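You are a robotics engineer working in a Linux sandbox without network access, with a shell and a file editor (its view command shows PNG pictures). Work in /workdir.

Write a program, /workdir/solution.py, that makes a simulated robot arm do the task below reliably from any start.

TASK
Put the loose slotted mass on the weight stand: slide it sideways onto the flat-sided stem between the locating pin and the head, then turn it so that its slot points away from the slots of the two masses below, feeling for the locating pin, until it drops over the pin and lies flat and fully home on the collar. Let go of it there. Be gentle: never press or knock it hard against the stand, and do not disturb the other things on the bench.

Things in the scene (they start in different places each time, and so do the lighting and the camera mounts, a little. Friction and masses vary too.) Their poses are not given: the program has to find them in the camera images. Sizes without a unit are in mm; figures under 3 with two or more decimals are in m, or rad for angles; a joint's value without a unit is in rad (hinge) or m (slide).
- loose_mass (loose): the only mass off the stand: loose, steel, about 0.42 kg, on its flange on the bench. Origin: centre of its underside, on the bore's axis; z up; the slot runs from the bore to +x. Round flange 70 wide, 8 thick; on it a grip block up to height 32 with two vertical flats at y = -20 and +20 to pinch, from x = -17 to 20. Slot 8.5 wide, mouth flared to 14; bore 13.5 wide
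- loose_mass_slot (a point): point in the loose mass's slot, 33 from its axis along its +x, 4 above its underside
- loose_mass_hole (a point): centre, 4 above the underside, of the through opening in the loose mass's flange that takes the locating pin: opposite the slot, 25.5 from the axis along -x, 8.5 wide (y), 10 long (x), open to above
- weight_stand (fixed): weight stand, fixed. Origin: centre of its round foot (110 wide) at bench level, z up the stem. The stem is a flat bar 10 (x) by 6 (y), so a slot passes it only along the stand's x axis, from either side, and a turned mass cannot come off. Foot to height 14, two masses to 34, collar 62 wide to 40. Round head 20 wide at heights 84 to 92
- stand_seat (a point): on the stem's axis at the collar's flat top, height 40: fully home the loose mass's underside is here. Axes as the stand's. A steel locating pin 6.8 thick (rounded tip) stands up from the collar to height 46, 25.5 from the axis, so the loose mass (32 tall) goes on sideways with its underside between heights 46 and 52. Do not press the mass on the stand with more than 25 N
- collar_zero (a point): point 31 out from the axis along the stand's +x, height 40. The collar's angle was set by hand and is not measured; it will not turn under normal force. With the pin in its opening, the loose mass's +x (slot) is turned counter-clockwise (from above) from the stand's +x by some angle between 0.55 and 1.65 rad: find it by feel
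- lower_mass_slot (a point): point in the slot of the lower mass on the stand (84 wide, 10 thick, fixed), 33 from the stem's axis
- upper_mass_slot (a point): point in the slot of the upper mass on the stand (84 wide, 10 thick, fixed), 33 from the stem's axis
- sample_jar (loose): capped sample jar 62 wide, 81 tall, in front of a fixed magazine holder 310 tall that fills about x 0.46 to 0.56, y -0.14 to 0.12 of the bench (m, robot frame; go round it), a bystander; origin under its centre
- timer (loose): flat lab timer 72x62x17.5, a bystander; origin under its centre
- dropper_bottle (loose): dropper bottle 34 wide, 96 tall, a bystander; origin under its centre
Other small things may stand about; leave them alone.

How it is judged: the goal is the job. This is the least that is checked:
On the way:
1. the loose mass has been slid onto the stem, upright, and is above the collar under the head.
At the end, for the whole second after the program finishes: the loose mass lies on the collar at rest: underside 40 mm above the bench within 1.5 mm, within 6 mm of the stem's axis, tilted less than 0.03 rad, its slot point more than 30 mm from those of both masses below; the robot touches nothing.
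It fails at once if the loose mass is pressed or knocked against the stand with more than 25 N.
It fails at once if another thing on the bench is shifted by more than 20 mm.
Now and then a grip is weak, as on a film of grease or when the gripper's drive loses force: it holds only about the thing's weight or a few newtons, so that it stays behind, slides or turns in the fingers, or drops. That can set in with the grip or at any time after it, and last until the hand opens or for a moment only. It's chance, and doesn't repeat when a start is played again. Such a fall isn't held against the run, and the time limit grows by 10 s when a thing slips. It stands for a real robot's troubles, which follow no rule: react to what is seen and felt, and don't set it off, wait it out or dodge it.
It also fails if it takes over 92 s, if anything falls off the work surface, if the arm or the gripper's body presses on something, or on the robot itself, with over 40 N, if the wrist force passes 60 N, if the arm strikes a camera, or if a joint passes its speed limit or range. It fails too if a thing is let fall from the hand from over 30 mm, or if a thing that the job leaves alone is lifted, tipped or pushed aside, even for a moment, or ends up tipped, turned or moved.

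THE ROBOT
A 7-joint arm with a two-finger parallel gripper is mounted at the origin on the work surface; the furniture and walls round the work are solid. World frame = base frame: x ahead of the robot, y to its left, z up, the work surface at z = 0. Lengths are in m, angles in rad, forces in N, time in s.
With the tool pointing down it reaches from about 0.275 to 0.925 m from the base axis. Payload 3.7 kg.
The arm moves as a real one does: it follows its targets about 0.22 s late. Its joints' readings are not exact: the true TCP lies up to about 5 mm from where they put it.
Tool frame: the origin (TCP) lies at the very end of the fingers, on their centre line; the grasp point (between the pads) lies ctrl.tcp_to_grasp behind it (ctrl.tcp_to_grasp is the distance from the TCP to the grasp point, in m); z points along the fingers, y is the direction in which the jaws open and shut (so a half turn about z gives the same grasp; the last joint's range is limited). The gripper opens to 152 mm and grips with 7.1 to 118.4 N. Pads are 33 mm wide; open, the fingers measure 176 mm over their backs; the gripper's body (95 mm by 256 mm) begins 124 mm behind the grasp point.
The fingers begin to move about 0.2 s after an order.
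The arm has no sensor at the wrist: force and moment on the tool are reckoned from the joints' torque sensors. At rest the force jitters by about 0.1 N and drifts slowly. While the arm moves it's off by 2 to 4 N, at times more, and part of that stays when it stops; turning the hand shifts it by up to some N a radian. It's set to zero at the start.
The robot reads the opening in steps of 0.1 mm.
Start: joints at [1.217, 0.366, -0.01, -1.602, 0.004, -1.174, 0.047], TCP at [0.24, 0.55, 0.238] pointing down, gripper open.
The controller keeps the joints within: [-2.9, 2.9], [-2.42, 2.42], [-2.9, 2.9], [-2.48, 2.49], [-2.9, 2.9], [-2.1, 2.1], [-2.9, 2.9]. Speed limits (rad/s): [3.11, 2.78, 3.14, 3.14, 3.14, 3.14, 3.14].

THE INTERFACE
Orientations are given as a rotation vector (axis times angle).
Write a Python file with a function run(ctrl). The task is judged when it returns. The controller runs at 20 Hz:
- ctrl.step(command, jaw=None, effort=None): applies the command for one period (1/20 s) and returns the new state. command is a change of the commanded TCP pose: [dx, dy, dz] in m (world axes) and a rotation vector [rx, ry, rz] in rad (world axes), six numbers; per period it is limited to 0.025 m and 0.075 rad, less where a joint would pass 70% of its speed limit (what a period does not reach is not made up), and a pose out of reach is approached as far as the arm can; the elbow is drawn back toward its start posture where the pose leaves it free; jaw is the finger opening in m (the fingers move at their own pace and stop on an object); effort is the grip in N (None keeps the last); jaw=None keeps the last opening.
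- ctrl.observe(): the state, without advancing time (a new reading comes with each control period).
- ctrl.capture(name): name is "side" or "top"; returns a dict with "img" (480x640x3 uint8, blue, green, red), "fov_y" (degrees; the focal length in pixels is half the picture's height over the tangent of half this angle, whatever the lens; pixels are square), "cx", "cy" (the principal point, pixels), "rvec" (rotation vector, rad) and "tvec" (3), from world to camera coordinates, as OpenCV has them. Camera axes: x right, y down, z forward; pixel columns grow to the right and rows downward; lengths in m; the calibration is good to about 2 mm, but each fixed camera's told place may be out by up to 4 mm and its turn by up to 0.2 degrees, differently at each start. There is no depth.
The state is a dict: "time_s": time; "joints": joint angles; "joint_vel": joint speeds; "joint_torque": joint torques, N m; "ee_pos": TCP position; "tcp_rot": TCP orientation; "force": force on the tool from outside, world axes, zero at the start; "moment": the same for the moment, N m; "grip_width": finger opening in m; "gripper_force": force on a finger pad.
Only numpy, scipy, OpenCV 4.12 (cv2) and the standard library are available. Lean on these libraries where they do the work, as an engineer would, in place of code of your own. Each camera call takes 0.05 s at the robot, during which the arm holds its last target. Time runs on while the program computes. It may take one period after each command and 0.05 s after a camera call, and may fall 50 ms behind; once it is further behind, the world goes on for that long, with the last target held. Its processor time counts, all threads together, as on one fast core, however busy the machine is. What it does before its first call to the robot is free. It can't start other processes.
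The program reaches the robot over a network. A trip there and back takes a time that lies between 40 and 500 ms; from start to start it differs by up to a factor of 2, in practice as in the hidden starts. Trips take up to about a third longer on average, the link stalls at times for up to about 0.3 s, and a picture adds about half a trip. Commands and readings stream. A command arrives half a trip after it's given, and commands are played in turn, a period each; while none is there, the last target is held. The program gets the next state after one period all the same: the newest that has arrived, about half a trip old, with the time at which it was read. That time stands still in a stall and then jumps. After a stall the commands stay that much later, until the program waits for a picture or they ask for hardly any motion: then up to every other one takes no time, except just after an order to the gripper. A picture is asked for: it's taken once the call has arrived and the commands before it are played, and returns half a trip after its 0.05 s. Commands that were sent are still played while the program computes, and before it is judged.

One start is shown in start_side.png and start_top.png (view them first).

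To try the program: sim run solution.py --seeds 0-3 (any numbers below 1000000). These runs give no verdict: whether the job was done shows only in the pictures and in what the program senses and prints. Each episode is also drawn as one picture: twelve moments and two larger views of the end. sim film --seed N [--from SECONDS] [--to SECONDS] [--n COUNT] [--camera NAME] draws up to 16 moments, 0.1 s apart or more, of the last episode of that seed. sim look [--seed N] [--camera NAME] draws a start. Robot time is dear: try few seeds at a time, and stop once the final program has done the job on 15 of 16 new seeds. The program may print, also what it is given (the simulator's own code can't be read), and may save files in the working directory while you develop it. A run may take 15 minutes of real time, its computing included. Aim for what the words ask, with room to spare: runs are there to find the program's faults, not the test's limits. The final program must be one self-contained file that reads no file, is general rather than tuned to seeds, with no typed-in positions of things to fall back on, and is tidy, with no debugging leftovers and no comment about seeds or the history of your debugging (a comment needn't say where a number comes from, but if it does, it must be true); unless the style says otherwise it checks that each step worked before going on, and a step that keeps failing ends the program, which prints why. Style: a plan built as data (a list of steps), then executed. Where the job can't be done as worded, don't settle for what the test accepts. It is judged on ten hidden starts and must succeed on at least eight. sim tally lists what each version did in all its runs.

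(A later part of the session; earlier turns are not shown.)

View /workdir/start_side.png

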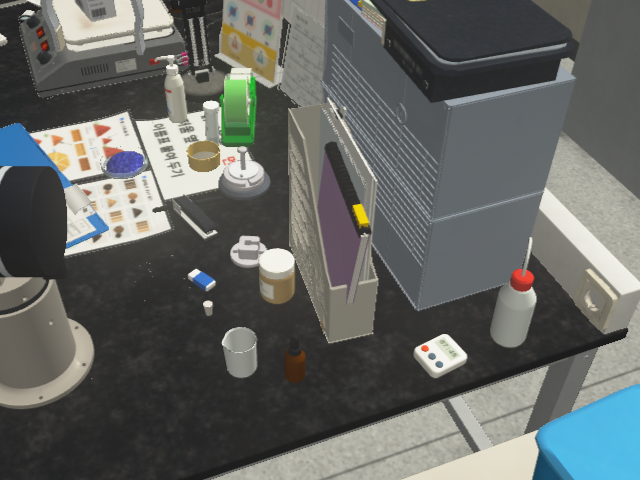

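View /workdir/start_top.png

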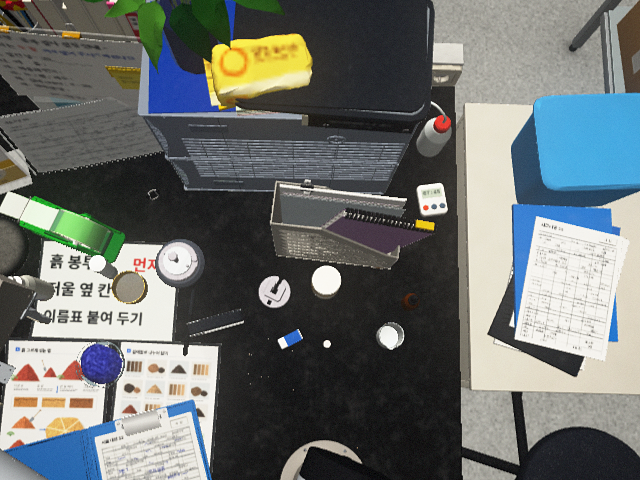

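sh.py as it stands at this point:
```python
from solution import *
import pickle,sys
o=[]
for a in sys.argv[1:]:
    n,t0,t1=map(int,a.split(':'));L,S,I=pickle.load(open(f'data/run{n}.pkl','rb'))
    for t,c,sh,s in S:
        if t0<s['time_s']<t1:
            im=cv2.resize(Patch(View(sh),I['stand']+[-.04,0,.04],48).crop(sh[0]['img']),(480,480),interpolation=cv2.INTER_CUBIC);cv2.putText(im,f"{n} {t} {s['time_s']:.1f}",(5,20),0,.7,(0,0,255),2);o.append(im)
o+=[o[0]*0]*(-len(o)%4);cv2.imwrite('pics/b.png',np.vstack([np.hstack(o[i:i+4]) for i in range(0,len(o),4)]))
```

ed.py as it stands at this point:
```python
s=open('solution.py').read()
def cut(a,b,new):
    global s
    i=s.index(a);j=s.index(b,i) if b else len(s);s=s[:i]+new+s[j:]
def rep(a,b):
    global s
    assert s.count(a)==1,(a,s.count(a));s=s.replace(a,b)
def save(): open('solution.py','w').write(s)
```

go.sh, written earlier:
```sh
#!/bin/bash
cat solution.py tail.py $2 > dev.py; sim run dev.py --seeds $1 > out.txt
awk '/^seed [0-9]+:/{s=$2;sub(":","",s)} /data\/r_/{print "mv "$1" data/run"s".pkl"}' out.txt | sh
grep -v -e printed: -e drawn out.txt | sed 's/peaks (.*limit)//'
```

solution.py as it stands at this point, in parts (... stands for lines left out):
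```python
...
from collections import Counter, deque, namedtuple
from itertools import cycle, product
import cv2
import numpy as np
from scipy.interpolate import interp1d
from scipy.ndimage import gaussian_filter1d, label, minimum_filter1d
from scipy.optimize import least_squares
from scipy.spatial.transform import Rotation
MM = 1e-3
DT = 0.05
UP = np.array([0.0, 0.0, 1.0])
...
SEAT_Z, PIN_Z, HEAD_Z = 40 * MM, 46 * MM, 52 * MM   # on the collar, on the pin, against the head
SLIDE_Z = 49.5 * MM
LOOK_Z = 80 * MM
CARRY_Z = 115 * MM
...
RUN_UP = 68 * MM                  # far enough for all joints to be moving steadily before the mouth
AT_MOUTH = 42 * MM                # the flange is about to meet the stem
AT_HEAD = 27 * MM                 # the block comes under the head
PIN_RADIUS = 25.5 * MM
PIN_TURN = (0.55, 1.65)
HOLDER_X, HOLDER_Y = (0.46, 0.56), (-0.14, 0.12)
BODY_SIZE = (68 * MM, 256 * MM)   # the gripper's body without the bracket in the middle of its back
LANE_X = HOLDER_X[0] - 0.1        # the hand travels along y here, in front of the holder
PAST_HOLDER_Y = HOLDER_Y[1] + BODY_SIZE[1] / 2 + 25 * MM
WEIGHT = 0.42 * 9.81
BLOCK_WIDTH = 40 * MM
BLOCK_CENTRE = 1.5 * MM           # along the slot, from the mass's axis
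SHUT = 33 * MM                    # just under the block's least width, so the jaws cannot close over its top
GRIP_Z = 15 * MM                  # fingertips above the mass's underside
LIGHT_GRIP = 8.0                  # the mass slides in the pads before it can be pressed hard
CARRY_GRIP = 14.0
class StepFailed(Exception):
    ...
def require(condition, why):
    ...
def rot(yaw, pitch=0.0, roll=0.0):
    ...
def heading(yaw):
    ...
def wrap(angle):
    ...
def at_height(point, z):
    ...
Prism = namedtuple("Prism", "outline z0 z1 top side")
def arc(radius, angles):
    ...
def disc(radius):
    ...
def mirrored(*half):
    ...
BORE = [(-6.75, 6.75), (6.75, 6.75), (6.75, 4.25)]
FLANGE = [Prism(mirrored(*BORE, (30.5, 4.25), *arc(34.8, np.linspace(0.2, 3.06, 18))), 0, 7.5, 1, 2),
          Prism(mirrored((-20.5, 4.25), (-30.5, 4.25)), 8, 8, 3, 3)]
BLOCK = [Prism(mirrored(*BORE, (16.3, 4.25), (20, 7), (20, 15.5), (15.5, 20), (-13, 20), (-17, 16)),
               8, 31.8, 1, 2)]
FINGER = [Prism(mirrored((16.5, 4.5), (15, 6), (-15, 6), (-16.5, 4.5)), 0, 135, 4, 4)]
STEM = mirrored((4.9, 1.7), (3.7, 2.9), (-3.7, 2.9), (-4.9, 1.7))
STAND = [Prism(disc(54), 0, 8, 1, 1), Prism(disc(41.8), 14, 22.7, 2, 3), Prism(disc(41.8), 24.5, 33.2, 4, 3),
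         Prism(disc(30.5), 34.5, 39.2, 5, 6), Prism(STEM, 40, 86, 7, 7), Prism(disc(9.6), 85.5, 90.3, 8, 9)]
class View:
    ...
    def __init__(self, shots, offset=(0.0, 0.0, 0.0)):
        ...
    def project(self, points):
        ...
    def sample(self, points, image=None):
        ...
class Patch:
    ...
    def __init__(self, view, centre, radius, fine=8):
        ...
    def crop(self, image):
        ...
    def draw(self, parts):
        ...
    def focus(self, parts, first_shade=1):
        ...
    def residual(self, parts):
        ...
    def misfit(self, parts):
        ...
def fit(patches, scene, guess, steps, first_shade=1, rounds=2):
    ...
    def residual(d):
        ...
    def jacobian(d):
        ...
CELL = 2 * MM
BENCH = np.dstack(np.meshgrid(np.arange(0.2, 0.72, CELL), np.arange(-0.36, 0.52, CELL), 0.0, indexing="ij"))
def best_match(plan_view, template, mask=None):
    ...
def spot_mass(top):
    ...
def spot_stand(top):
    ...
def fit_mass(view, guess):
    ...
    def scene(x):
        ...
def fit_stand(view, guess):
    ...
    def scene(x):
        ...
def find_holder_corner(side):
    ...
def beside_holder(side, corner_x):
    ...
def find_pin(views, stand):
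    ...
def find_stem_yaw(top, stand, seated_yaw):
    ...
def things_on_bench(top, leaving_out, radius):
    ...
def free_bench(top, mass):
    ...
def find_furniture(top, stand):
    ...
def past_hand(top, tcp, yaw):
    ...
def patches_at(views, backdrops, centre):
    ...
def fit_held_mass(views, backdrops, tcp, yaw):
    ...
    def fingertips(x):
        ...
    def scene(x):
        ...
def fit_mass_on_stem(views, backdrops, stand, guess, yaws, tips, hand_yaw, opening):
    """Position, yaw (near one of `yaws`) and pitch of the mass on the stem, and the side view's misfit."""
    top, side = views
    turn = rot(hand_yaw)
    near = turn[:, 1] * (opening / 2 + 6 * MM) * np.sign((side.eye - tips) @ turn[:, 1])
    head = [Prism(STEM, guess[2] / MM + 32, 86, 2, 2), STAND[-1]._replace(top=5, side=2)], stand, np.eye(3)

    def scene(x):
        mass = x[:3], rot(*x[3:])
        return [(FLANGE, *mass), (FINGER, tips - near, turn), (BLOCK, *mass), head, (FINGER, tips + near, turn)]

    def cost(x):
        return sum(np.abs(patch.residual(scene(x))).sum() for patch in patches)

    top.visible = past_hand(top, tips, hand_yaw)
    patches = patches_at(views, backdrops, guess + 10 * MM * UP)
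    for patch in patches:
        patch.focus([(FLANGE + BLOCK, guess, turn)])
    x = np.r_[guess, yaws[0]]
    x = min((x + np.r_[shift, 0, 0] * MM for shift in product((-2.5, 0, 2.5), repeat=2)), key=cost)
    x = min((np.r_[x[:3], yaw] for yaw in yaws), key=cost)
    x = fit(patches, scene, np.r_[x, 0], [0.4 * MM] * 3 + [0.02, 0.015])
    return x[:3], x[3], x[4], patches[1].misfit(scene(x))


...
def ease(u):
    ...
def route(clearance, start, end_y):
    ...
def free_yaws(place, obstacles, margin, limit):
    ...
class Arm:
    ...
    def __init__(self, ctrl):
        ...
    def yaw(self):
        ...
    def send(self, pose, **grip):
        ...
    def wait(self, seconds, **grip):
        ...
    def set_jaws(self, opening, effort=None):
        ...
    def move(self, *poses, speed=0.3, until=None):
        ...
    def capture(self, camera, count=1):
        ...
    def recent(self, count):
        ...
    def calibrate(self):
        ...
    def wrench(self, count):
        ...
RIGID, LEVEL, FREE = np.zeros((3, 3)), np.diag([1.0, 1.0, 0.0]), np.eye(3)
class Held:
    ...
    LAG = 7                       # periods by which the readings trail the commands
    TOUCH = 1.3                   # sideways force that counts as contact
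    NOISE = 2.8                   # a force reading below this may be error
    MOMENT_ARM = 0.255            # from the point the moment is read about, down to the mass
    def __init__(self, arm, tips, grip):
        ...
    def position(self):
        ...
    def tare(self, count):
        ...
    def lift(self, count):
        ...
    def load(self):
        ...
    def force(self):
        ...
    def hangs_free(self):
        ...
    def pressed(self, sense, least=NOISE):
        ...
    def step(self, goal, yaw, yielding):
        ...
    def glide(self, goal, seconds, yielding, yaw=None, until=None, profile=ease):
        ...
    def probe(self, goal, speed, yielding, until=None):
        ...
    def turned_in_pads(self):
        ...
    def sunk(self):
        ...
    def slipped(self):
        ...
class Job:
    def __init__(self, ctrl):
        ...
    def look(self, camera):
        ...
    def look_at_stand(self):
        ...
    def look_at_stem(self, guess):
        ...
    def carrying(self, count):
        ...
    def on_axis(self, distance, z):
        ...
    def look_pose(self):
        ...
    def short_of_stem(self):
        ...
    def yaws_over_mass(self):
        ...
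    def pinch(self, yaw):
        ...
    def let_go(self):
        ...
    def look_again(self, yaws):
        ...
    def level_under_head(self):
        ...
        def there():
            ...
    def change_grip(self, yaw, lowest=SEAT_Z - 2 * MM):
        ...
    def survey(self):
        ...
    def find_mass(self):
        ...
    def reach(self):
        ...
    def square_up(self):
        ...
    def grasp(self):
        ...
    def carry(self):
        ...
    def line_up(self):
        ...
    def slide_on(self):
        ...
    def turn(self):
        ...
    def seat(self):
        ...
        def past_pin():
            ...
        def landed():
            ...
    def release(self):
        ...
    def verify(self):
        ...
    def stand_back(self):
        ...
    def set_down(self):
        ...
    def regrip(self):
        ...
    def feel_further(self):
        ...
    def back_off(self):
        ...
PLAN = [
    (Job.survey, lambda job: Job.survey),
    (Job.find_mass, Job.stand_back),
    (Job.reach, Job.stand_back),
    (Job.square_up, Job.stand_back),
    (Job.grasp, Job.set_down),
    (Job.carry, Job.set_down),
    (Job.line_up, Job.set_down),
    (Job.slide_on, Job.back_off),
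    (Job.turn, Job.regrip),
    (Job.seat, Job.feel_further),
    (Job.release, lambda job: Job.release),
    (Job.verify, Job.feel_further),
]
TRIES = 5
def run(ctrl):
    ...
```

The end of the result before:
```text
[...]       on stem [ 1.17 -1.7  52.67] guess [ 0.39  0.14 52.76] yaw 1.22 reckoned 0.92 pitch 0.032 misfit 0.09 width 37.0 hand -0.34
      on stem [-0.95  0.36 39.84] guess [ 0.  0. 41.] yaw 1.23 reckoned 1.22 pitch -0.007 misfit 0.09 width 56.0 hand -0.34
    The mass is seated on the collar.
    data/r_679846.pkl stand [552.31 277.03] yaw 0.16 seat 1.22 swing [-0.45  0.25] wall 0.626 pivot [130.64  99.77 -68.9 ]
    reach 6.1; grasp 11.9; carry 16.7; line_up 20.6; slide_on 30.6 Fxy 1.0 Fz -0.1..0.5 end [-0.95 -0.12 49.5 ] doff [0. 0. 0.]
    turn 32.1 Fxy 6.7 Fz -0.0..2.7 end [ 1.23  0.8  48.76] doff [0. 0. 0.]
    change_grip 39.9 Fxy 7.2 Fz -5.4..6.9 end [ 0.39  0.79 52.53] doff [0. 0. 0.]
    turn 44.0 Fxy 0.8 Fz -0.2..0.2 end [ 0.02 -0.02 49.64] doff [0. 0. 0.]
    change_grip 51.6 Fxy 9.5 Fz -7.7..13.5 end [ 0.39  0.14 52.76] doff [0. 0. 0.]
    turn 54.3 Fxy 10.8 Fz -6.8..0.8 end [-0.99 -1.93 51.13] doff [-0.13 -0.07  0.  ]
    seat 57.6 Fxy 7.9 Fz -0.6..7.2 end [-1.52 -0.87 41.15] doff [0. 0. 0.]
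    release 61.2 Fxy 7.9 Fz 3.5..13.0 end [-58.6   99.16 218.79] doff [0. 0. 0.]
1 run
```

```bash
cd /workdir && md5sum solution.py; ./go.sh 200-203
```

```text
09f9259f78c68a5c54c7572fca0beb1a  solution.py
seed 200: ran (53.04 s, 2.59 s of it while the program computed)
  : {'wrist_N': 21.08, 'joint_speed': 0.39}
      held: mass-tcp [ -1.96   5.15 -16.99] ahead -4.4 pitch 0.004 misfit 0.13
      on stem [ 0.93 -0.54 39.87] guess [ 0.  0. 41.] yaw 0.43 reckoned 0.44 pitch -0.009 misfit 0.12 width 56.1 hand 0.44
    The mass is seated on the collar.
    data/r_049994.pkl stand [521.76 302.77] yaw -0.19 seat 0.44 swing [-0.91  0.56] wall 0.628 pivot [-58.08 137.11  45.72]
    reach 6.2; square_up 12.8; grasp 19.6; carry 24.7; line_up 28.0; slide_on 37.9 Fxy 3.5 Fz -0.1..1.3 end [-0.79  0.12 49.51] doff [0.07 0.36 0.  ]
    turn 41.2 Fxy 4.2 Fz -1.0..0.2 end [ 0.2   0.06 49.63] doff [-0.04  0.04  0.  ]
    seat 46.9 Fxy 5.9 Fz -0.2..3.8 end [ 0.33  0.04 39.16] doff [0. 0. 0.]
    release 50.6 Fxy 2.5 Fz 0.9..6.2 end [-59.55  99.25 223.58] doff [0. 0. 0.]
seed 201: ran (62.11 s, 3.4 s of it while the program computed)
  : {'wrist_N': 19.95, 'joint_speed': 0.39}
      held: mass-tcp [ -1.43   8.87 -15.57] ahead -6.7 pitch 0.013 misfit 0.13
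      on stem [ 0.72  1.36 49.42] guess [ 0.07  0.34 52.1 ] yaw 0.22 reckoned 0.21 pitch -0.020 misfit 0.11 width 48.7 hand -0.49
      on stem [-0.07 -1.57 40.04] guess [ 0.  0. 41.] yaw 0.87 reckoned 0.87 pitch -0.009 misfit 0.12 width 64.7 hand 0.16
    The mass is seated on the collar.
    data/r_159682.pkl stand [561.39 298.83] yaw 0.14 seat 0.87 swing [-0.49  0.21] wall 0.630 pivot [  6.59 -62.85 -97.05]
    reach 6.3; square_up 13.2; grasp 19.5; carry 24.6; line_up 28.4; slide_on 38.2 Fxy 1.9 Fz -0.3..0.0 end [-0.87 -0.09 49.5 ] doff [0. 0. 0.]
    turn 39.5 Fxy 3.5 Fz 0.0..0.2 end [ 1.16  0.71 48.88] doff [0. 0. 0.]
    change_grip 47.3 Fxy 5.6 Fz -6.6..5.8 end [ 0.07  0.34 52.1 ] doff [0. 0. 0.]
    turn 51.4 Fxy 0.9 Fz -0.1..0.0 end [ 0.03  0.05 49.64] doff [0. 0. 0.]
    seat 56.2 Fxy 7.9 Fz -1.2..3.7 end [ 0.26 -0.18 40.48] doff [-0.26  0.56  0.  ]
    release 59.9 Fxy 1.5 Fz 0.1..6.7 end [-59.38  98.95 219.24] doff [0. 0. 0.]
seed 202: ran (70.17 s, 3.32 s of it while the program computed)
  : {'wrist_N': 21.56, 'joint_speed': 0.4}
    grasp failed at 19.6 s: the mass stayed behind
      held: mass-tcp [ -1.8    5.7  -21.22] ahead -6.6 pitch -0.019 misfit 0.17
      on stem [ 1.35  1.72 52.38] guess [-0.25  1.19 53.33] yaw 1.04 reckoned 1.06 pitch -0.006 misfit 0.18 width 48.4 hand 0.51
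      on stem [ 0.73  0.39 39.76] guess [ 0.  0. 41.] yaw 1.36 reckoned 1.36 pitch -0.006 misfit 0.10 width 64.3 hand 0.83
    The mass is seated on the collar.
    data/r_477997.pkl stand [491.01 289.98] yaw 0.30 seat 1.36 swing [-1.08  1.09] wall 0.630 pivot [45.91 50.61 26.53]
    reach 6.4; square_up 13.0; grasp 19.6; set_down 20.8; grasp 26.9; carry 31.9; line_up 35.3; slide_on 45.2 Fxy 2.2 Fz -0.0..0.6 end [-0.53 -0.19 49.5 ] doff [0. 0. 0.]
    turn 48.8 Fxy 6.9 Fz -0.1..5.6 end [ 0.51  0.01 49.56] doff [-0.01 -0.    0.  ]
    change_grip 56.6 Fxy 5.5 Fz -7.6..13.6 end [-0.25  1.19 53.33] doff [0. 0. 0.]
    turn 59.7 Fxy 10.4 Fz -4.2..2.4 end [-0.91 -0.56 49.3 ] doff [0. 0. 0.]
    seat 63.9 Fxy 6.1 Fz -0.0..5.4 end [ 0.98  0.57 41.27] doff [0. 0. 0.]
    release 67.6 Fxy 2.2 Fz 0.2..7.7 end [-59.96  99.11 221.48] doff [0. 0. 0.]
seed 203: ran (57.98 s, 2.97 s of it while the program computed)
  : {'wrist_N': 21.81, 'joint_speed': 0.39}
      held: mass-tcp [ -1.78   6.46 -12.58] ahead -4.4 pitch -0.007 misfit 0.13
      on stem [-0.6   0.47 49.64] guess [-0.48  0.63 52.02] yaw 0.42 reckoned 0.38 pitch 0.044 misfit 0.14 width 47.2 hand -0.62
      on stem [ 0.81 -0.02 39.79] guess [ 0.  0. 41.] yaw 1.18 reckoned 1.19 pitch 0.005 misfit 0.11 width 63.2 hand 0.15
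    The mass is seated on the collar.
    data/r_141196.pkl stand [535.85 280.04] yaw -0.13 seat 1.19 swing [-0.63  0.39] wall 0.628 pivot [   3.41 -122.32 -133.55]
    reach 6.0; grasp 11.8; carry 16.9; line_up 20.8; slide_on 31.0 Fxy 0.2 Fz -0.0..0.1 end [-0.66  0.1  49.5 ] doff [0. 0. 0.]
    turn 33.7 Fxy 5.2 Fz -0.1..3.5 end [ 0.24  0.03 49.65] doff [0. 0. 0.]
    change_grip 42.3 Fxy 4.6 Fz -6.2..8.0 end [-0.48  0.63 52.02] doff [0. 0. 0.]
    turn 47.0 Fxy 1.3 Fz -0.3..0.1 end [ 0.1   0.01 49.63] doff [0. 0. 0.]
    seat 52.1 Fxy 4.7 Fz -1.4..4.3 end [ 0.47  0.09 40.08] doff [0. 0. 0.]
    release 55.7 Fxy 1.5 Fz 0.1..6.3 end [-59.38  98.73 220.68] doff [0. 0. 0.]
4 run
```

```bash
cd /workdir && ./go.sh 204-207
```

```text
seed 204: ran (44.77 s, 2.68 s of it while the program computed)
  : {'wrist_N': 22.41, 'joint_speed': 0.39}
      held: mass-tcp [ -0.59   5.31 -19.8 ] ahead -5.3 pitch -0.023 misfit 0.16
      on stem [ 0.07 -0.39 39.76] guess [ 0.  0. 41.] yaw 0.54 reckoned 0.55 pitch -0.010 misfit 0.13 width 56.0 hand 0.55
    The mass is seated on the collar.
    data/r_114123.pkl stand [510.93 314.82] yaw -0.18 seat 0.55 swing [-1.08  0.7 ] wall 0.630 pivot [-31.17  78.08 196.98]
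    reach 6.2; grasp 11.7; carry 16.9; line_up 20.4; slide_on 30.3 Fxy 5.4 Fz -0.7..1.8 end [-0.19 -0.05 49.51] doff [0.07 0.36 0.  ]
    turn 33.8 Fxy 5.3 Fz -0.7..1.5 end [ 0.72 -0.05 49.58] doff [0. 0. 0.]
    seat 38.4 Fxy 8.3 Fz -0.3..3.0 end [ 0.16 -0.01 40.41] doff [0. 0. 0.]
    release 42.2 Fxy 2.4 Fz 1.7..7.4 end [-58.92  98.32 220.7 ] doff [0. 0. 0.]
seed 205: ran (55.69 s, 3.19 s of it while the program computed)
  : {'wrist_N': 19.15, 'joint_speed': 0.37}
      held: mass-tcp [ -1.32   6.61 -13.75] ahead -3.4 pitch -0.010 misfit 0.15
      on stem [ 0.44  0.84 50.57] guess [ 0.46  1.42 52.3 ] yaw 0.34 reckoned 0.28 pitch 0.006 misfit 0.10 width 48.6 hand -0.45
      on stem [-0.22 -0.67 40.15] guess [ 0.  0. 41.] yaw 0.92 reckoned 0.97 pitch 0.005 misfit 0.09 width 64.6 hand 0.17
    The mass is seated on the collar.
    data/r_313717.pkl stand [548.48 270.03] yaw -0.21 seat 0.97 swing [-0.45  0.28] wall 0.626 pivot [-84.21 -97.93  86.43]
    reach 6.1; grasp 11.7; carry 16.5; line_up 19.9; slide_on 30.1 Fxy 1.4 Fz -1.0..0.2 end [-0.81  0.17 49.51] doff [0.01 0.06 0.  ]
    turn 32.8 Fxy 2.0 Fz -0.2..0.2 end [ 0.19  0.02 49.67] doff [0. 0. 0.]
    change_grip 40.8 Fxy 6.3 Fz -6.6..5.8 end [ 0.46  1.42 52.3 ] doff [0. 0. 0.]
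    turn 44.9 Fxy 1.6 Fz -1.2..0.2 end [ 0.04  0.03 49.7 ] doff [-0.09  0.23  0.  ]
    seat 49.4 Fxy 4.6 Fz -3.3..5.3 end [ 0.27 -0.08 40.76] doff [-0.36  0.02  0.  ]
    release 53.1 Fxy 3.6 Fz 0.9..6.7 end [-58.87  97.84 218.5 ] doff [0. 0. 0.]
seed 206: ran (89.26 s, 4.81 s of it while the program computed)
  : {'wrist_N': 22.53, 'joint_speed': 0.24}
      held: mass-tcp [ -1.06   5.34 -15.25] ahead -4.3 pitch 0.012 misfit 0.20
      on stem [-1.01 -1.32 51.83] guess [-0.18  0.22 52.18] yaw 1.68 reckoned 0.35 pitch -0.003 misfit 0.18 width 47.9 hand -0.56
      on stem [ 1.61 -0.76 52.48] guess [-0.64 -1.51 52.32] yaw 0.17 reckoned 1.68 pitch -0.034 misfit 0.18 width 43.4 hand -0.01
      on stem [-1.18  0.33 50.36] guess [-0.31  0.34 52.46] yaw 0.52 reckoned 0.53 pitch 0.000 misfit 0.15 width 47.1 hand -0.56
      on stem [-0.76 -0.35 48.83] guess [ 2.86  1.67 52.64] yaw 1.11 reckoned 1.20 pitch 0.020 misfit 0.14 width 36.9 hand -0.43
      on stem [-0.13  0.92 39.67] guess [ 0.  0. 41.] yaw 1.52 reckoned 1.50 pitch -0.016 misfit 0.15 width 56.0 hand -0.04
    The mass is seated on the collar.
    data/r_362520.pkl stand [545.15 282.53] yaw -0.04 seat 1.50 swing [-0.56  0.35] wall 0.628 pivot [171.03 -29.01 142.38]
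    reach 5.2; square_up 11.8; grasp 18.5; carry 21.3; line_up 24.6; slide_on 34.6 Fxy 0.6 Fz -0.6..0.4 end [-0.72  0.03 49.5 ] doff [0. 0. 0.]
    turn 37.0 Fxy 5.0 Fz -0.3..3.9 end [ 0.12  0.05 49.68] doff [0. 0. 0.]
    change_grip 53.3 Fxy 5.4 Fz -8.5..5.6 end [-0.64 -1.51 52.32] doff [0. 0. 0.]
    turn 56.3 Fxy 6.8 Fz -5.8..1.8 end [ 0.04 -0.1  49.71] doff [0.07 0.02 0.  ]
    change_grip 64.4 Fxy 4.5 Fz -6.9..5.1 end [-0.31  0.34 52.46] doff [ 0.39 -1.39  0.  ]
    turn 68.8 Fxy 1.4 Fz -1.9..0.4 end [ 0.06  0.01 49.73] doff [0. 0. 0.]
    change_grip 76.0 Fxy 6.1 Fz -8.1..17.2 end [ 2.86  1.67 52.64] doff [ 0.03 -0.16  0.  ]
    turn 79.3 Fxy 4.0 Fz -1.6..2.3 end [-0.22 -0.16 49.59] doff [0.77 0.06 0.  ]
    seat 83.5 Fxy 4.5 Fz -0.4..3.6 end [ 1.06  0.81 41.59] doff [-0.61 -0.06  0.  ]
    release 87.1 Fxy 2.5 Fz 1.6..6.0 end [-60.26  98.86 223.34] doff [0. 0. 0.]
seed 207: ran (61.46 s, 2.85 s of it while the program computed)
  : {'wrist_N': 19.6, 'joint_speed': 0.4}
    grasp failed at 19.1 s: the mass stayed behind
      held: mass-tcp [ -5.97   2.44 -15.04] ahead -3.3 pitch 0.030 misfit 0.22
      on stem [ 0.45  1.28 39.49] guess [ 0.  0. 41.] yaw 1.33 reckoned 1.34 pitch 0.002 misfit 0.11 width 56.0 hand 1.34
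    The mass is seated on the collar.
    data/r_685517.pkl stand [475.23 289.34] yaw 0.14 seat 1.34 swing [-2.1  2.1] wall 0.622 pivot [-47.73 -65.38 111.41]
    reach 6.1; square_up 12.8; grasp 19.1; set_down 20.3; grasp 27.2; carry 32.2; line_up 35.6; slide_on 45.5 Fxy 0.6 Fz -0.0..0.1 end [-0.76 -0.08 49.5 ] doff [0. 0. 0.]
    turn 50.5 Fxy 11.7 Fz -0.5..4.8 end [ 1.07 -1.99 49.71] doff [-0.08 -0.04  0.  ]
    seat 55.5 Fxy 1.5 Fz -0.0..5.0 end [ 0.04  0.01 40.17] doff [0. 0. 0.]
    release 59.2 Fxy 2.6 Fz 0.6..9.0 end [-59.38  99.09 225.94] doff [0. 0. 0.]
4 run
```

```bash
cd /workdir && cp solution.py v7.py && python3 sh.py 206:40:80 && cat > os2.py <<'E'
import solution
from solution import *
import pickle,sys,time
np.set_printoptions(suppress=True,precision=2,linewidth=200)
_f=solution.fit; C=[]
def f(patches,scene,*a,**k):
    m=[p.mask for p in patches]
    x=_f(patches,scene,*a,**k)
    for p,mm in zip(patches,m): p.mask=mm
    C.append([np.abs(p.residual(scene(x))).sum() for p in patches]); return x
solution.fit=f
for n in sys.argv[1:]:
    L,S,I=pickle.load(open(f'data/run{n}.pkl','rb'));bg=View(S[0][2]),View(S[1][2]);vis=beside_holder(bg[1],find_holder_corner(bg[1]))
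    for t,c,sh,s in S:
        v=View(sh,I['offsets'][c])
        if c=='top': top=v;b=s['ee_pos']
        elif t=='change_grip':
            top.eye+=s['ee_pos']-b;v.visible=vis;R=Rotation.from_rotvec(s['tcp_rot']).as_matrix();y=np.arctan2(R[1,0],R[0,0]);l=[l for l in L if l['s']['time_s']<s['time_s']][-1]
            tw=np.arange(-7,20)*np.pi/26; mm=abs(np.ptp(BLOCK[0].outline@[np.sin(tw),np.cos(tw)],axis=0)*MM-s['grip_width']); ok=mm<mm.min()+2*MM; lab,k=label(ok)
            g=l['pos']+s['ee_pos']-l['s']['ee_pos']; o=[]
            for i in range(1,k+1):
                r=fit_mass_on_stem((top,v),bg,I['stand'],g,y+tw[lab==i],s['ee_pos']-l['off'],y,s['grip_width']); o.append('tw %.2f cost %d+%d=%d'%(r[1]-y,*C[-1],sum(C[-1])))
            print(n,round(s['time_s'],1),'w %.1f'%(s['grip_width']*1e3),' | '.join(o))
E
python3 os2.py 206 100 101 201 202 203 205 5 7 10 14 15
```

View /workdir/pics/b.png

```text
206 45.3 w 47.9 tw -0.85 cost 1420+2370=3790 | tw 0.97 cost 1367+2046=3413 | tw 2.27 cost 1600+2539=4140
206 53.6 w 43.4 tw 0.18 cost 3451+3164=6616 | tw 0.17 cost 3409+3148=6557 | tw 1.53 cost 5463+4530=9994 | tw 1.72 cost 5209+4725=9935
206 64.8 w 47.1 tw -0.73 cost 1278+2575=3854 | tw 1.09 cost 1339+2143=3482 | tw 2.34 cost 1511+2818=4330
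206 76.3 w 36.9 tw 1.56 cost 1886+2445=4332
206 76.6 w 36.9 tw 1.54 cost 1812+2438=4250
100 63.0 w 48.4 tw -0.91 cost 2631+4813=7445 | tw 0.87 cost 1997+3475=5473 | tw 2.09 cost 2899+5088=7988
101 40.3 w 48.7 tw -1.09 cost 4321+3537=7858 | tw 0.71 cost 3448+2346=5794 | tw 2.04 cost 4293+3773=8066
101 52.0 w 37.0 tw 1.56 cost 3358+1745=5103
201 47.7 w 48.7 tw -1.07 cost 8397+3182=11579 | tw 0.71 cost 7951+2168=10119 | tw 2.01 cost 8465+3340=11806
202 57.2 w 48.4 tw -0.89 cost 4091+12077=16168 | tw 0.53 cost 2405+6958=9363 | tw 2.21 cost 4194+11625=15820
203 42.9 w 47.2 tw -0.28 cost 1053+3369=4422 | tw 1.05 cost 843+3035=3879 | tw 2.24 cost 839+3500=4339
205 41.3 w 48.6 tw -1.00 cost 2116+2066=4182 | tw 0.80 cost 1787+1638=3426 | tw 2.05 cost 2244+2367=4611
5 41.2 w 48.6 tw -0.93 cost 3777+6366=10144 | tw 0.78 cost 2815+4897=7712 | tw 2.15 cost 3814+6640=10454
7 42.5 w 48.5 tw -0.65 cost 7360+9450=16810 | tw 0.55 cost 3571+4862=8434 | tw 2.09 cost 6233+8159=14393
7 42.9 w 48.5 tw -0.97 cost 6980+9056=16037 | tw 0.55 cost 3485+5714=9199 | tw 1.93 cost 6305+8132=14438
10 37.6 w 48.7 tw -1.11 cost 3606+1566=5173 | tw 0.68 cost 2609+901=3510 | tw 2.03 cost 3654+1697=5352
10 47.9 w 45.2 tw -0.62 cost 2756+816=3572 | tw 0.24 cost 4671+1413=6084 | tw 1.18 cost 2674+971=3646 | tw 2.06 cost 4471+1061=5532
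10 48.3 w 45.2 tw -0.58 cost 2407+844=3251 | tw 0.12 cost 4666+1826=6493 | tw 1.15 cost 2156+979=3136 | tw 2.39 cost 3552+1194=4746
14 47.1 w 47.7 tw -0.81 cost 1200+3669=4870 | tw 0.95 cost 1250+2867=4118 | tw 2.24 cost 1443+3709=5153
14 59.7 w 36.9 tw 1.55 cost 2826+3083=5909
15 50.9 w 48.1 tw -1.18 cost 6722+7371=14093 | tw 0.49 cost 4059+5787=9846 | tw 1.98 cost 6398+8028=14427
```

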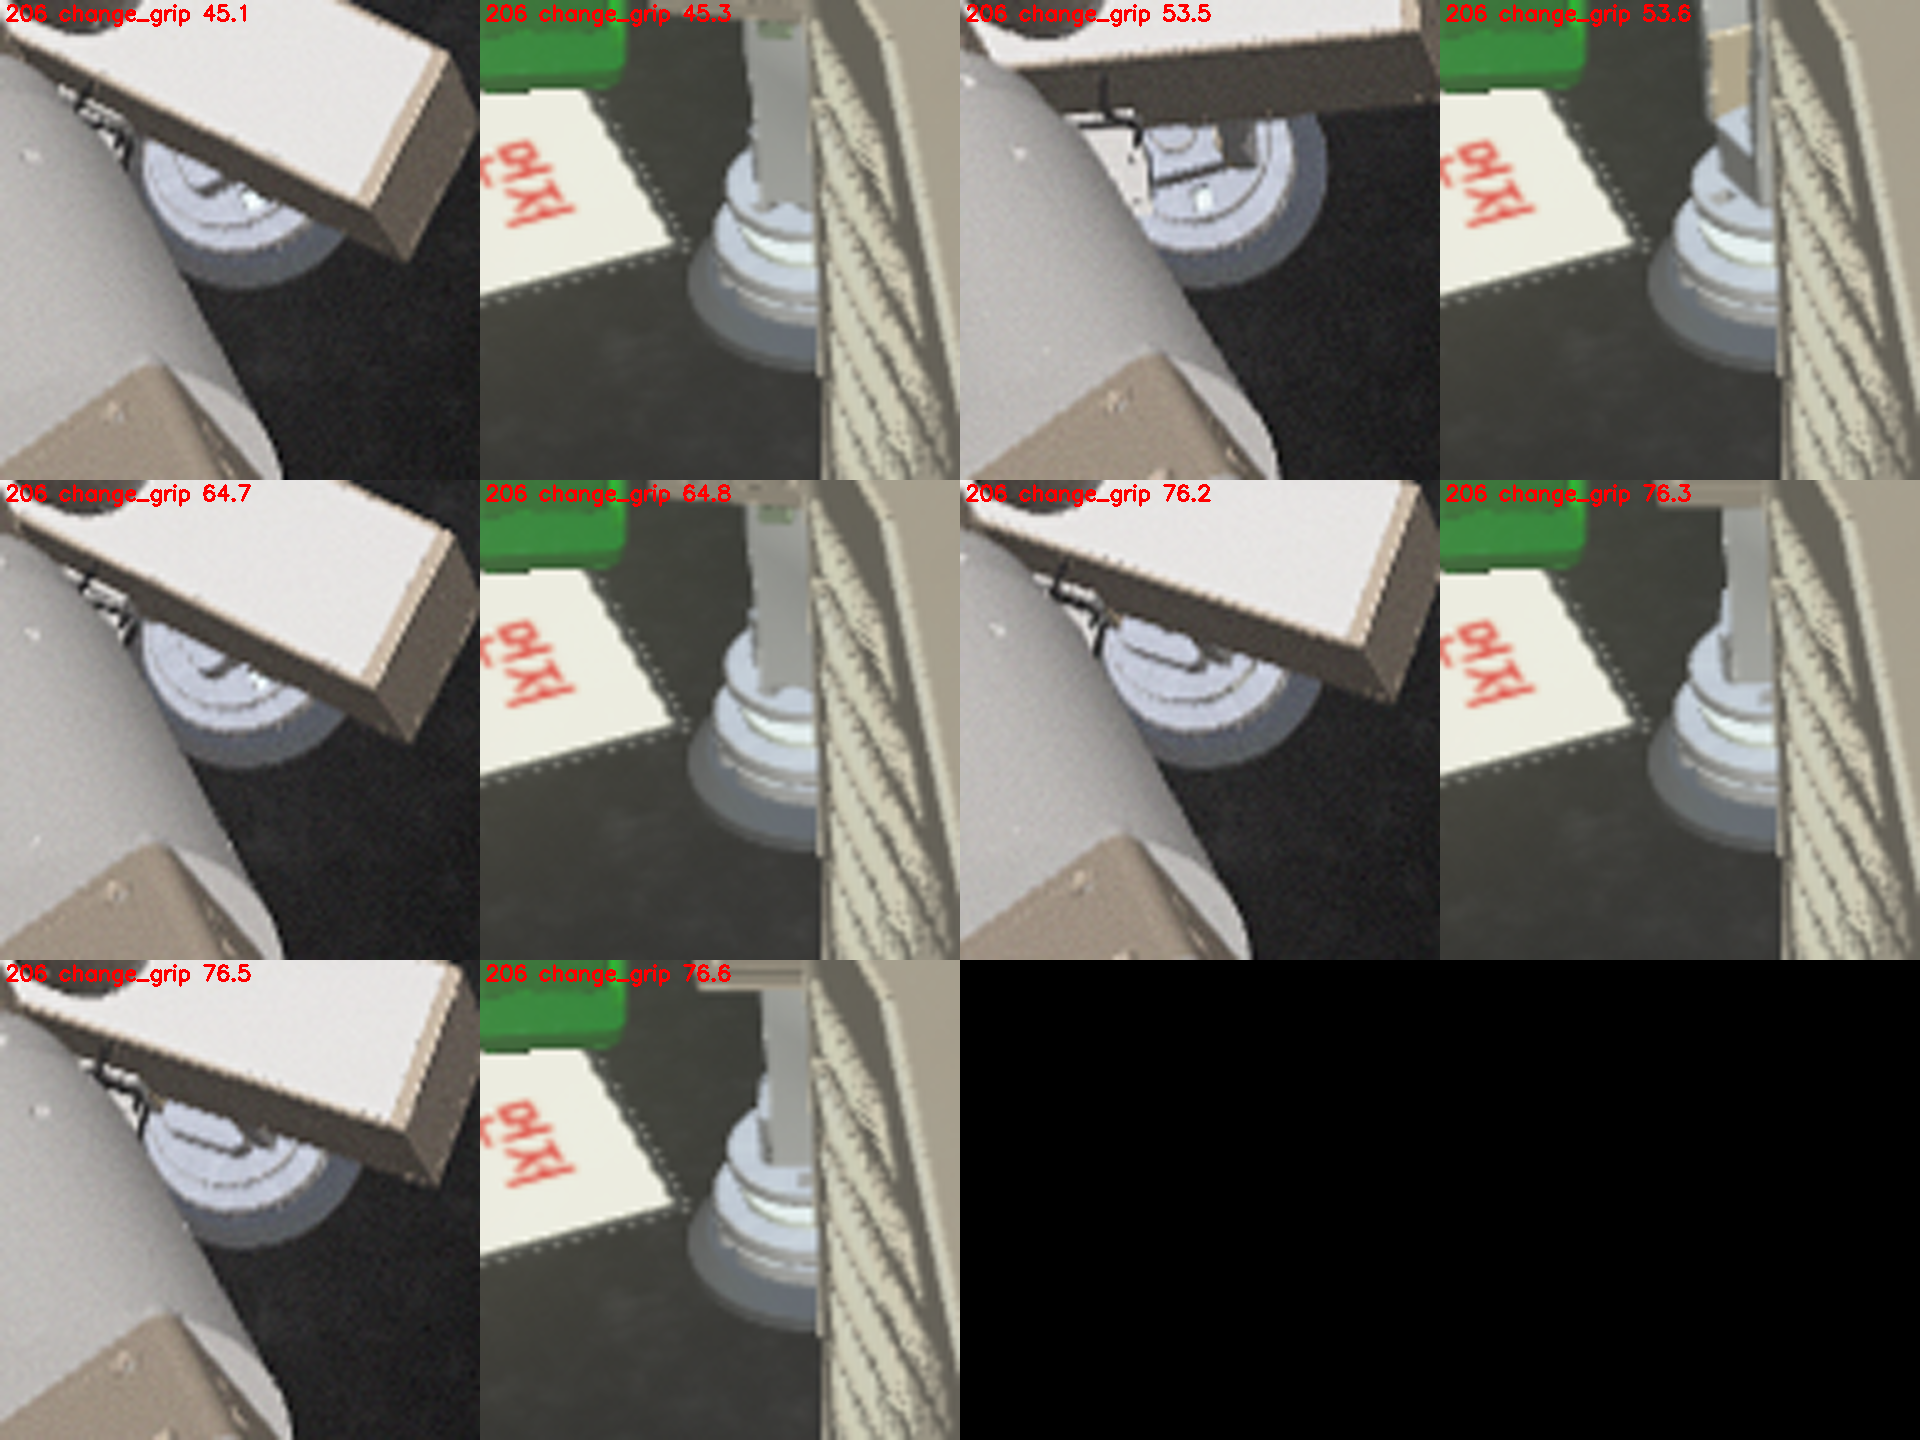

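```bash
cd /workdir && cmp solution.py v7.py && python3 - <<'E'
from ed import *
rep('''    x = min((np.r_[x[:3], yaw] for yaw in yaws), key=cost)
''','''    # Half hidden, the block's corners look alike: a yaw far from the expected one must fit clearly better.
    x = min((np.r_[x[:3], yaw] for yaw in yaws), key=lambda x: cost(x) * (1 + 0.2 * abs(x[3] - yaws[0])))
''')
rep('''    """Position, yaw (near one of `yaws`) and pitch of the mass on the stem, and the side view's misfit."""''',
'''    """Position, yaw and pitch of the mass on the stem, and the side view's misfit.

    `yaws` are the yaws to try, the expected one first.
    """''')
save()
E
cat > os3.py <<'E'
from solution import *
import pickle
np.set_printoptions(suppress=True,precision=2,linewidth=200);rng=np.random.default_rng(0)
for n,rk in {206:[.35,1.68,.53,1.2,1.2],203:[.38],201:[.21],205:[.28],101:[.24,.92],10:[.29,.79,.79],7:[.39,.39],14:[.35,1.1]}.items():
    L,S,I=pickle.load(open(f'data/run{n}.pkl','rb'));bg=View(S[0][2]),View(S[1][2]);vis=beside_holder(bg[1],find_holder_corner(bg[1]))
    for t,c,sh,s in S:
        v=View(sh,I['offsets'][c])
        if c=='top': top=v;b=s['ee_pos']
        elif t=='change_grip':
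            top.eye+=s['ee_pos']-b;v.visible=vis;R=Rotation.from_rotvec(s['tcp_rot']).as_matrix();y=np.arctan2(R[1,0],R[0,0]);l=[l for l in L if l['s']['time_s']<s['time_s']][-1]
            tw=np.arange(-7,20)*np.pi/26; mm=abs(np.ptp(BLOCK[0].outline@[np.sin(tw),np.cos(tw)],axis=0)*MM-s['grip_width']); ys=y+tw[mm<mm.min()+2*MM]; e=rk.pop(0); ys=ys[np.argsort(abs(ys-e))]
            print(n,'reckoned',e,np.array([fit_mass_on_stem((top,v),bg,I['stand'],l['pos']+rng.normal(size=3)*.0012*(k>0),ys,s['ee_pos']-l['off'],y,s['grip_width'])[1] for k in range(6)]))
E
python3 os3.py; awk 'length>120{print FILENAME": "FNR}' solution.py
```

```text
206 reckoned 0.35 [0.4  0.4  0.39 0.41 0.41 0.4 ]
206 reckoned 1.68 [1.71 1.72 1.75 0.18 0.17 1.72]
206 reckoned 0.53 [0.53 0.51 0.51 0.52 0.51 0.53]
206 reckoned 1.2 [1.13 1.14 1.12 1.14 1.14 1.12]
206 reckoned 1.2 [1.11 1.11 1.12 1.1  1.13 1.11]
203 reckoned 0.38 [0.42 0.42 0.43 0.42 0.42 0.43]
201 reckoned 0.21 [0.22 0.22 0.22 0.22 0.22 0.23]
205 reckoned 0.28 [0.34 0.34 0.34 0.35 0.35 0.35]
101 reckoned 0.24 [0.26 0.26 0.26 0.27 0.27 0.26]
101 reckoned 0.92 [1.22 1.22 1.22 1.22 1.22 1.22]
10 reckoned 0.29 [0.29 0.28 0.3  0.3  0.29 0.29]
10 reckoned 0.79 [0.76 0.76 0.75 0.76 0.82 0.73]
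10 reckoned 0.79 [0.75 0.76 0.77 0.73 0.74 0.75]
7 reckoned 0.39 [0.4  0.4  0.39 0.4  0.39 0.4 ]
7 reckoned 0.39 [0.4  0.4  0.4  0.4  0.39 0.39]
14 reckoned 0.35 [0.36 0.36 0.34 0.36 0.36 0.36]
14 reckoned 1.1 [1.33 1.33 1.33 1.33 1.33 1.33]
```

```bash
cd /workdir && for w in 0.05 0.1; do sed -i -E "s/\(1 \+ [0-9.]+ \* abs\(x\[3\]/(1 + $w * abs(x[3]/" solution.py; echo w $w; python3 os3.py | sed -n '1,3p;6p;12,15p'; done; grep -n "yaws\[0\])" solution.py
```

```text
w 0.05
206 reckoned 0.35 [0.4  0.41 0.39 0.41 0.41 0.4 ]
206 reckoned 1.68 [0.17 1.72 1.75 0.18 0.17 1.72]
206 reckoned 0.53 [0.53 0.51 0.51 0.54 0.51 0.53]
203 reckoned 0.38 [0.42 0.42 0.43 0.42 0.42 0.43]
10 reckoned 0.79 [0.76 0.76 0.75 0.76 0.81 0.73]
10 reckoned 0.79 [0.75 0.76 0.77 0.73 0.74 0.75]
7 reckoned 0.39 [0.4  0.4  0.39 0.4  0.39 0.4 ]
7 reckoned 0.39 [0.4  0.4  0.4  0.4  0.39 0.39]
w 0.1
206 reckoned 0.35 [0.4  0.41 0.39 0.41 0.41 0.4 ]
206 reckoned 1.68 [0.17 1.72 1.75 0.18 0.17 1.72]
206 reckoned 0.53 [0.53 0.51 0.51 0.54 0.51 0.53]
203 reckoned 0.38 [0.42 0.42 0.43 0.42 0.42 0.43]
10 reckoned 0.79 [0.76 0.76 0.75 0.76 0.82 0.73]
10 reckoned 0.79 [0.75 0.76 0.77 0.73 0.74 0.75]
7 reckoned 0.39 [0.4  0.4  0.39 0.4  0.39 0.4 ]
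7 reckoned 0.39 [0.4  0.4  0.4  0.4  0.39 0.39]
397:    x = min((np.r_[x[:3], yaw] for yaw in yaws), key=lambda x: cost(x) * (1 + 0.1 * abs(x[3] - yaws[0])))
```

```bash
cd /workdir && md5sum solution.py | tee final.md5; ./go.sh 300-303
```

```text
8d7af911d0f83161ad82ccb181864e07  solution.py
seed 300: ran (53.91 s, 2.92 s of it while the program computed)
  : {'wrist_N': 24.7, 'joint_speed': 0.21}
      held: mass-tcp [ -1.17   4.08 -14.47] ahead -4.7 pitch 0.006 misfit 0.12
      on stem [ 0.36  0.82 49.84] guess [-1.49 -0.45 51.54] yaw 0.63 reckoned 0.53 pitch 0.007 misfit 0.12 width 45.0 hand -0.59
      on stem [ 0.71 -0.27 39.86] guess [ 0.  0. 41.] yaw 1.44 reckoned 1.44 pitch -0.002 misfit 0.11 width 60.8 hand 0.23
    The mass is seated on the collar.
    data/r_394064.pkl stand [524.68 294.44] yaw -0.11 seat 1.44 swing [-0.84  0.53] wall 0.628 pivot [  -5.94 -135.54  -25.56]
    reach 5.3; grasp 10.8; carry 14.2; line_up 17.5; slide_on 27.3 Fxy 0.4 Fz -0.1..0.2 end [-0.91  0.11 49.5 ] doff [0. 0. 0.]
    turn 30.4 Fxy 5.4 Fz -0.1..1.0 end [ 0.19 -0.01 49.62] doff [0. 0. 0.]
    change_grip 38.9 Fxy 4.7 Fz -8.5..8.7 end [-1.49 -0.45 51.54] doff [-0.02 -0.07  0.  ]
    turn 43.3 Fxy 0.4 Fz -0.1..0.1 end [ 0.07  0.04 49.58] doff [0. 0. 0.]
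    seat 47.8 Fxy 6.5 Fz -2.1..1.7 end [ 0.31  0.1  41.15] doff [0. 0. 0.]
    release 51.6 Fxy 2.7 Fz 0.6..8.2 end [-59.21  98.56 219.83] doff [0. 0. 0.]
seed 301: ran (66.53 s, 3.48 s of it while the program computed)
  : {'wrist_N': 22.72, 'joint_speed': 0.43}
      held: mass-tcp [ -3.01   1.44 -14.32] ahead -5.0 pitch 0.006 misfit 0.14
      on stem [-0.28  0.04 51.19] guess [-0.43 -0.09 51.75] yaw 1.19 reckoned 0.94 pitch -0.022 misfit 0.12 width 36.9 hand -0.37
    seat failed at 51.4 s: the mass does not drop over the pin
      on stem [-1.01 -0.03 52.23] guess [-0.5   0.11 52.65] yaw 2.05 reckoned 2.06 pitch -0.010 misfit 0.11 width 36.9 hand 0.50
      on stem [-0.14 -0.42 39.96] guess [ 0.  0. 41.] yaw 2.07 reckoned 2.06 pitch 0.001 misfit 0.11 width 56.0 hand 0.51
    The mass is seated on the collar.
    data/r_946893.pkl stand [492.9  266.35] yaw 0.50 seat 2.06 swing [-0.91  0.95] wall 0.626 pivot [  67.33 -149.11  -20.81]
    reach 6.4; grasp 12.7; carry 17.9; line_up 21.2; slide_on 33.3 Fxy 15.9 Fz -1.2..8.5 end [-0.69 -0.75 49.49] doff [-0.1   0.18  0.  ]
    turn 35.8 Fxy 10.6 Fz -0.1..5.6 end [ 0.29  0.13 49.61] doff [-0.02 -0.01  0.  ]
    change_grip 44.4 Fxy 4.0 Fz -8.2..7.1 end [-0.43 -0.09 51.75] doff [0. 0. 0.]
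    turn 49.2 Fxy 0.3 Fz -0.1..0.1 end [ 0.1   0.08 49.59] doff [0. 0. 0.]
    seat 51.4 Fxy 3.8 Fz -1.0..7.2 end [ 0.28  0.13 44.99] doff [ 0.06 -0.1   0.  ]
    feel_further 54.3 Fxy 5.5 Fz -9.8..9.3 end [-0.5   0.11 52.65] doff [0.06 0.02 0.  ]
    turn 56.2 Fxy 3.2 Fz -0.9..0.5 end [-0.21  0.16 49.14] doff [-0.01  0.    0.  ]
    seat 60.6 Fxy 1.5 Fz -0.1..3.9 end [ 0.07 -0.06 40.76] doff [-0.12 -0.07  0.  ]
    release 64.3 Fxy 2.8 Fz 0.8..6.4 end [-59.22  98.64 218.6 ] doff [0. 0. 0.]
seed 302: ran (53.5 s, 3.19 s of it while the program computed)
  : {'wrist_N': 24.09, 'joint_speed': 0.21}
      held: mass-tcp [ -0.73   1.21 -14.49] ahead -6.0 pitch 0.005 misfit 0.11
      on stem [-0.26  1.63 49.6 ] guess [-0.09  1.25 51.68] yaw 0.43 reckoned 0.42 pitch -0.002 misfit 0.11 width 48.5 hand -0.37
      on stem [ 0.53 -0.87 39.84] guess [ 0.  0. 41.] yaw 1.01 reckoned 1.01 pitch -0.001 misfit 0.12 width 64.5 hand 0.21
    The mass is seated on the collar.
    data/r_202644.pkl stand [535.49 305.08] yaw 0.17 seat 1.01 swing [-0.84  0.42] wall 0.630 pivot [-34.39   1.89 -51.69]
    reach 5.5; grasp 11.3; carry 14.3; line_up 17.7; slide_on 27.7 Fxy 0.5 Fz -0.0..0.0 end [-0.41 -0.09 49.51] doff [0. 0. 0.]
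    turn 29.6 Fxy 7.5 Fz -0.5..5.2 end [-0.07 -0.11 49.67] doff [0. 0. 0.]
    change_grip 38.0 Fxy 4.8 Fz -5.4..5.1 end [-0.09  1.25 51.68] doff [0. 0. 0.]
    turn 42.2 Fxy 0.5 Fz -0.0..0.1 end [ 0.   -0.01 49.64] doff [0. 0. 0.]
    seat 47.5 Fxy 7.0 Fz -0.2..4.5 end [ 0.2  -0.02 39.84] doff [0. 0. 0.]
    release 51.1 Fxy 1.4 Fz 0.0..8.3 end [-59.14  98.47 219.98] doff [0. 0. 0.]
seed 303: ran (53.56 s, 2.7 s of it while the program computed)
  : {'wrist_N': 22.28, 'joint_speed': 0.39}
      held: mass-tcp [ -2.86   4.24 -14.92] ahead -6.6 pitch 0.016 misfit 0.13
      on stem [ 0.32  0.44 39.96] guess [ 0.  0. 41.] yaw 1.48 reckoned 1.49 pitch 0.001 misfit 0.11 width 56.0 hand 1.49
    The mass is seated on the collar.
    data/r_501475.pkl stand [474.65 283.31] yaw -0.09 seat 1.49 swing [-2.1  2.1] wall 0.628 pivot [-107.07    0.92   63.6 ]
    reach 6.0; square_up 12.3; grasp 18.5; carry 23.0; line_up 26.8; slide_on 36.6 Fxy 0.5 Fz -0.3..0.2 end [-0.88  0.11 49.5 ] doff [0. 0. 0.]
    turn 43.0 Fxy 5.5 Fz -1.0..2.0 end [-1.47 -1.06 49.81] doff [0. 0. 0.]
    seat 47.5 Fxy 2.9 Fz -0.2..3.9 end [ 0.11 -0.02 40.57] doff [-0.07  0.08  0.  ]
    release 51.2 Fxy 2.2 Fz 0.3..7.3 end [-57.36  95.93 224.56] doff [0. 0. 0.]
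4 run
```

```bash
cd /workdir && ./go.sh 304-307
```

```text
seed 304: ran (52.88 s, 2.94 s of it while the program computed)
  : {'wrist_N': 21.64, 'joint_speed': 0.2}
      held: mass-tcp [  0.05   4.73 -14.29] ahead -2.1 pitch 0.011 misfit 0.14
      on stem [ 1.05 -0.83 52.34] guess [-0.33  0.05 52.02] yaw 0.66 reckoned 0.66 pitch -0.005 misfit 0.13 width 48.7 hand 0.03
      on stem [ 0.33  0.71 39.84] guess [ 0.  0. 41.] yaw 1.10 reckoned 1.10 pitch 0.006 misfit 0.11 width 64.7 hand 0.47
    The mass is seated on the collar.
    data/r_249008.pkl stand [511.34 322.81] yaw 0.16 seat 1.10 swing [-1.08  0.67] wall 0.628 pivot [  9.16 -37.96  67.62]
    reach 5.3; grasp 11.3; carry 14.3; line_up 17.6; slide_on 27.5 Fxy 0.2 Fz -0.0..0.0 end [-0.91 -0.15 49.5 ] doff [0. 0. 0.]
    turn 30.2 Fxy 3.9 Fz -0.0..0.4 end [ 0.11  0.05 49.66] doff [0. 0. 0.]
    change_grip 37.7 Fxy 5.4 Fz -8.8..5.6 end [-0.33  0.05 52.02] doff [0. 0. 0.]
    turn 41.2 Fxy 1.4 Fz -3.9..0.0 end [-0.   -0.01 49.74] doff [-0.04  0.01  0.  ]
    seat 47.0 Fxy 3.0 Fz -0.6..0.1 end [ 0.92  0.63 39.53] doff [0. 0. 0.]
    release 50.7 Fxy 1.0 Fz 0.1..6.4 end [-59.92  98.99 222.01] doff [0. 0. 0.]
seed 305: ran (55.51 s, 2.81 s of it while the program computed)
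  : {'wrist_N': 23.61, 'joint_speed': 0.36}
      held: mass-tcp [ -2.01   2.99 -12.84] ahead -5.1 pitch 0.008 misfit 0.14
      on stem [-0.04 -0.5  50.7 ] guess [ 1.06  1.39 52.57] yaw 0.49 reckoned 0.46 pitch 0.020 misfit 0.13 width 48.7 hand -0.25
      on stem [-0.45  0.25 40.16] guess [ 0.  0. 41.] yaw 0.95 reckoned 0.96 pitch 0.002 misfit 0.11 width 64.7 hand 0.22
    The mass is seated on the collar.
    data/r_296884.pkl stand [529.2  305.36] yaw 0.11 seat 0.96 swing [-0.88  0.46] wall 0.628 pivot [ 0.58 95.82 67.83]
    reach 6.2; grasp 12.2; carry 17.4; line_up 21.3; slide_on 31.3 Fxy 0.2 Fz -0.1..0.1 end [-0.93 -0.05 49.5 ] doff [0. 0. 0.]
    turn 33.5 Fxy 9.1 Fz -0.1..5.0 end [-0.05  0.04 49.59] doff [-0.02  0.    0.  ]
    change_grip 41.2 Fxy 5.6 Fz -6.5..6.8 end [ 1.06  1.39 52.57] doff [0. 0. 0.]
    turn 45.1 Fxy 2.0 Fz -1.0..0.1 end [ 0.09  0.   49.69] doff [-0.1  -0.14  0.  ]
    seat 49.6 Fxy 2.0 Fz -0.0..4.1 end [ 0.33 -0.15 40.72] doff [-0.14  0.22  0.  ]
    release 53.2 Fxy 1.5 Fz 0.5..7.4 end [-59.21  98.74 221.34] doff [0. 0. 0.]
seed 306: ran (42.31 s, 2.29 s of it while the program computed)
  : {'wrist_N': 22.22, 'joint_speed': 0.2}
      held: mass-tcp [ -1.07   1.72 -14.34] ahead -2.8 pitch 0.006 misfit 0.13
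      on stem [-0.15  0.11 39.82] guess [ 0.  0. 41.] yaw 1.36 reckoned 1.36 pitch 0.002 misfit 0.10 width 56.0 hand 1.36
    The mass is seated on the collar.
    data/r_013977.pkl stand [454.84 272.55] yaw 0.36 seat 1.36 swing [-2.1  2.1] wall 0.626 pivot [ 46.72 -99.71  52.86]
    reach 5.2; grasp 11.0; carry 14.1; line_up 17.5; slide_on 27.4 Fxy 3.4 Fz -0.9..0.1 end [-0.59 -0.27 49.5 ] doff [-0.03  0.07  0.  ]
    turn 31.8 Fxy 4.7 Fz -0.1..1.2 end [ 0.38 -0.22 49.58] doff [0. 0. 0.]
    seat 36.5 Fxy 2.8 Fz -0.0..3.0 end [ 0.03  0.05 40.42] doff [0. 0. 0.]
    release 40.2 Fxy 2.5 Fz 0.8..5.8 end [-59.34  99.04 226.76] doff [0. 0. 0.]
seed 307: ran (95.46 s, 4.72 s of it while the program computed)
  : {'wrist_N': 23.41, 'joint_speed': 0.38}
    line_up failed at 17.8 s: the camera's view is blocked
    grasp failed at 32.7 s: the mass stayed behind
      held: mass-tcp [ -3.83   4.15 -16.18] ahead -1.2 pitch 0.013 misfit 0.33
      on stem [-0.66  2.27 51.4 ] guess [-1.55 -0.92 53.04] yaw 0.86 reckoned 0.56 pitch 0.041 misfit 0.29 width 40.3 hand -0.56
    seat failed at 75.0 s: the mass does not drop over the pin
      on stem [ 0.73  2.18 52.24] guess [ 0.05  1.02 52.08] yaw 1.61 reckoned 1.48 pitch -0.006 misfit 0.19 width 36.9 hand 0.06
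      on stem [-0.16  0.58 39.55] guess [ 0.  0. 41.] yaw 1.49 reckoned 1.48 pitch 0.006 misfit 0.13 width 56.0 hand -0.08
    The mass is seated on the collar.
    data/r_704548.pkl stand [519.15 306.34] yaw 0.44 seat 1.48 swing [-0.91  0.56] wall 0.628 pivot [113.22 -50.25  37.83]
    reach 6.2; grasp 11.9; carry 17.2; set_down 26.6; grasp 32.7; set_down 33.9; grasp 40.2; carry 45.6; line_up 49.4; slide_on 60.5 Fxy 8.7 Fz -0.4..3.2 end [-0.64 -0.94 49.47] doff [-0.2   0.43  0.  ]
    turn 61.9 Fxy 6.4 Fz -0.1..3.0 end [ 0.97  0.31 48.07] doff [0. 0. 0.]
    change_grip 70.8 Fxy 5.9 Fz -7.9..4.9 end [-1.55 -0.92 53.04] doff [0. 0. 0.]
    turn 74.9 Fxy 11.0 Fz -1.2..7.3 end [-0.46  0.   49.8 ] doff [-0.1  -1.43  0.  ]
    seat 75.0 Fxy 6.1 Fz -0.1..0.3 end [-0.4  -0.33 49.79] doff [-0.09  0.19  0.  ]
    change_grip 82.1 Fxy 7.9 Fz -10.5..9.2 end [ 0.05  1.02 52.08] doff [-0.22  0.31  0.  ]
    turn 84.5 Fxy 8.4 Fz -8.4..3.1 end [-1.13  0.   51.32] doff [0. 0. 0.]
    seat 89.5 Fxy 5.6 Fz -2.7..3.7 end [ 0.01 -0.08 40.04] doff [-0.12  0.02  0.  ]
    release 93.1 Fxy 2.1 Fz 0.6..6.3 end [-58.41  97.27 217.69] doff [0. 0. 0.]
4 run
```

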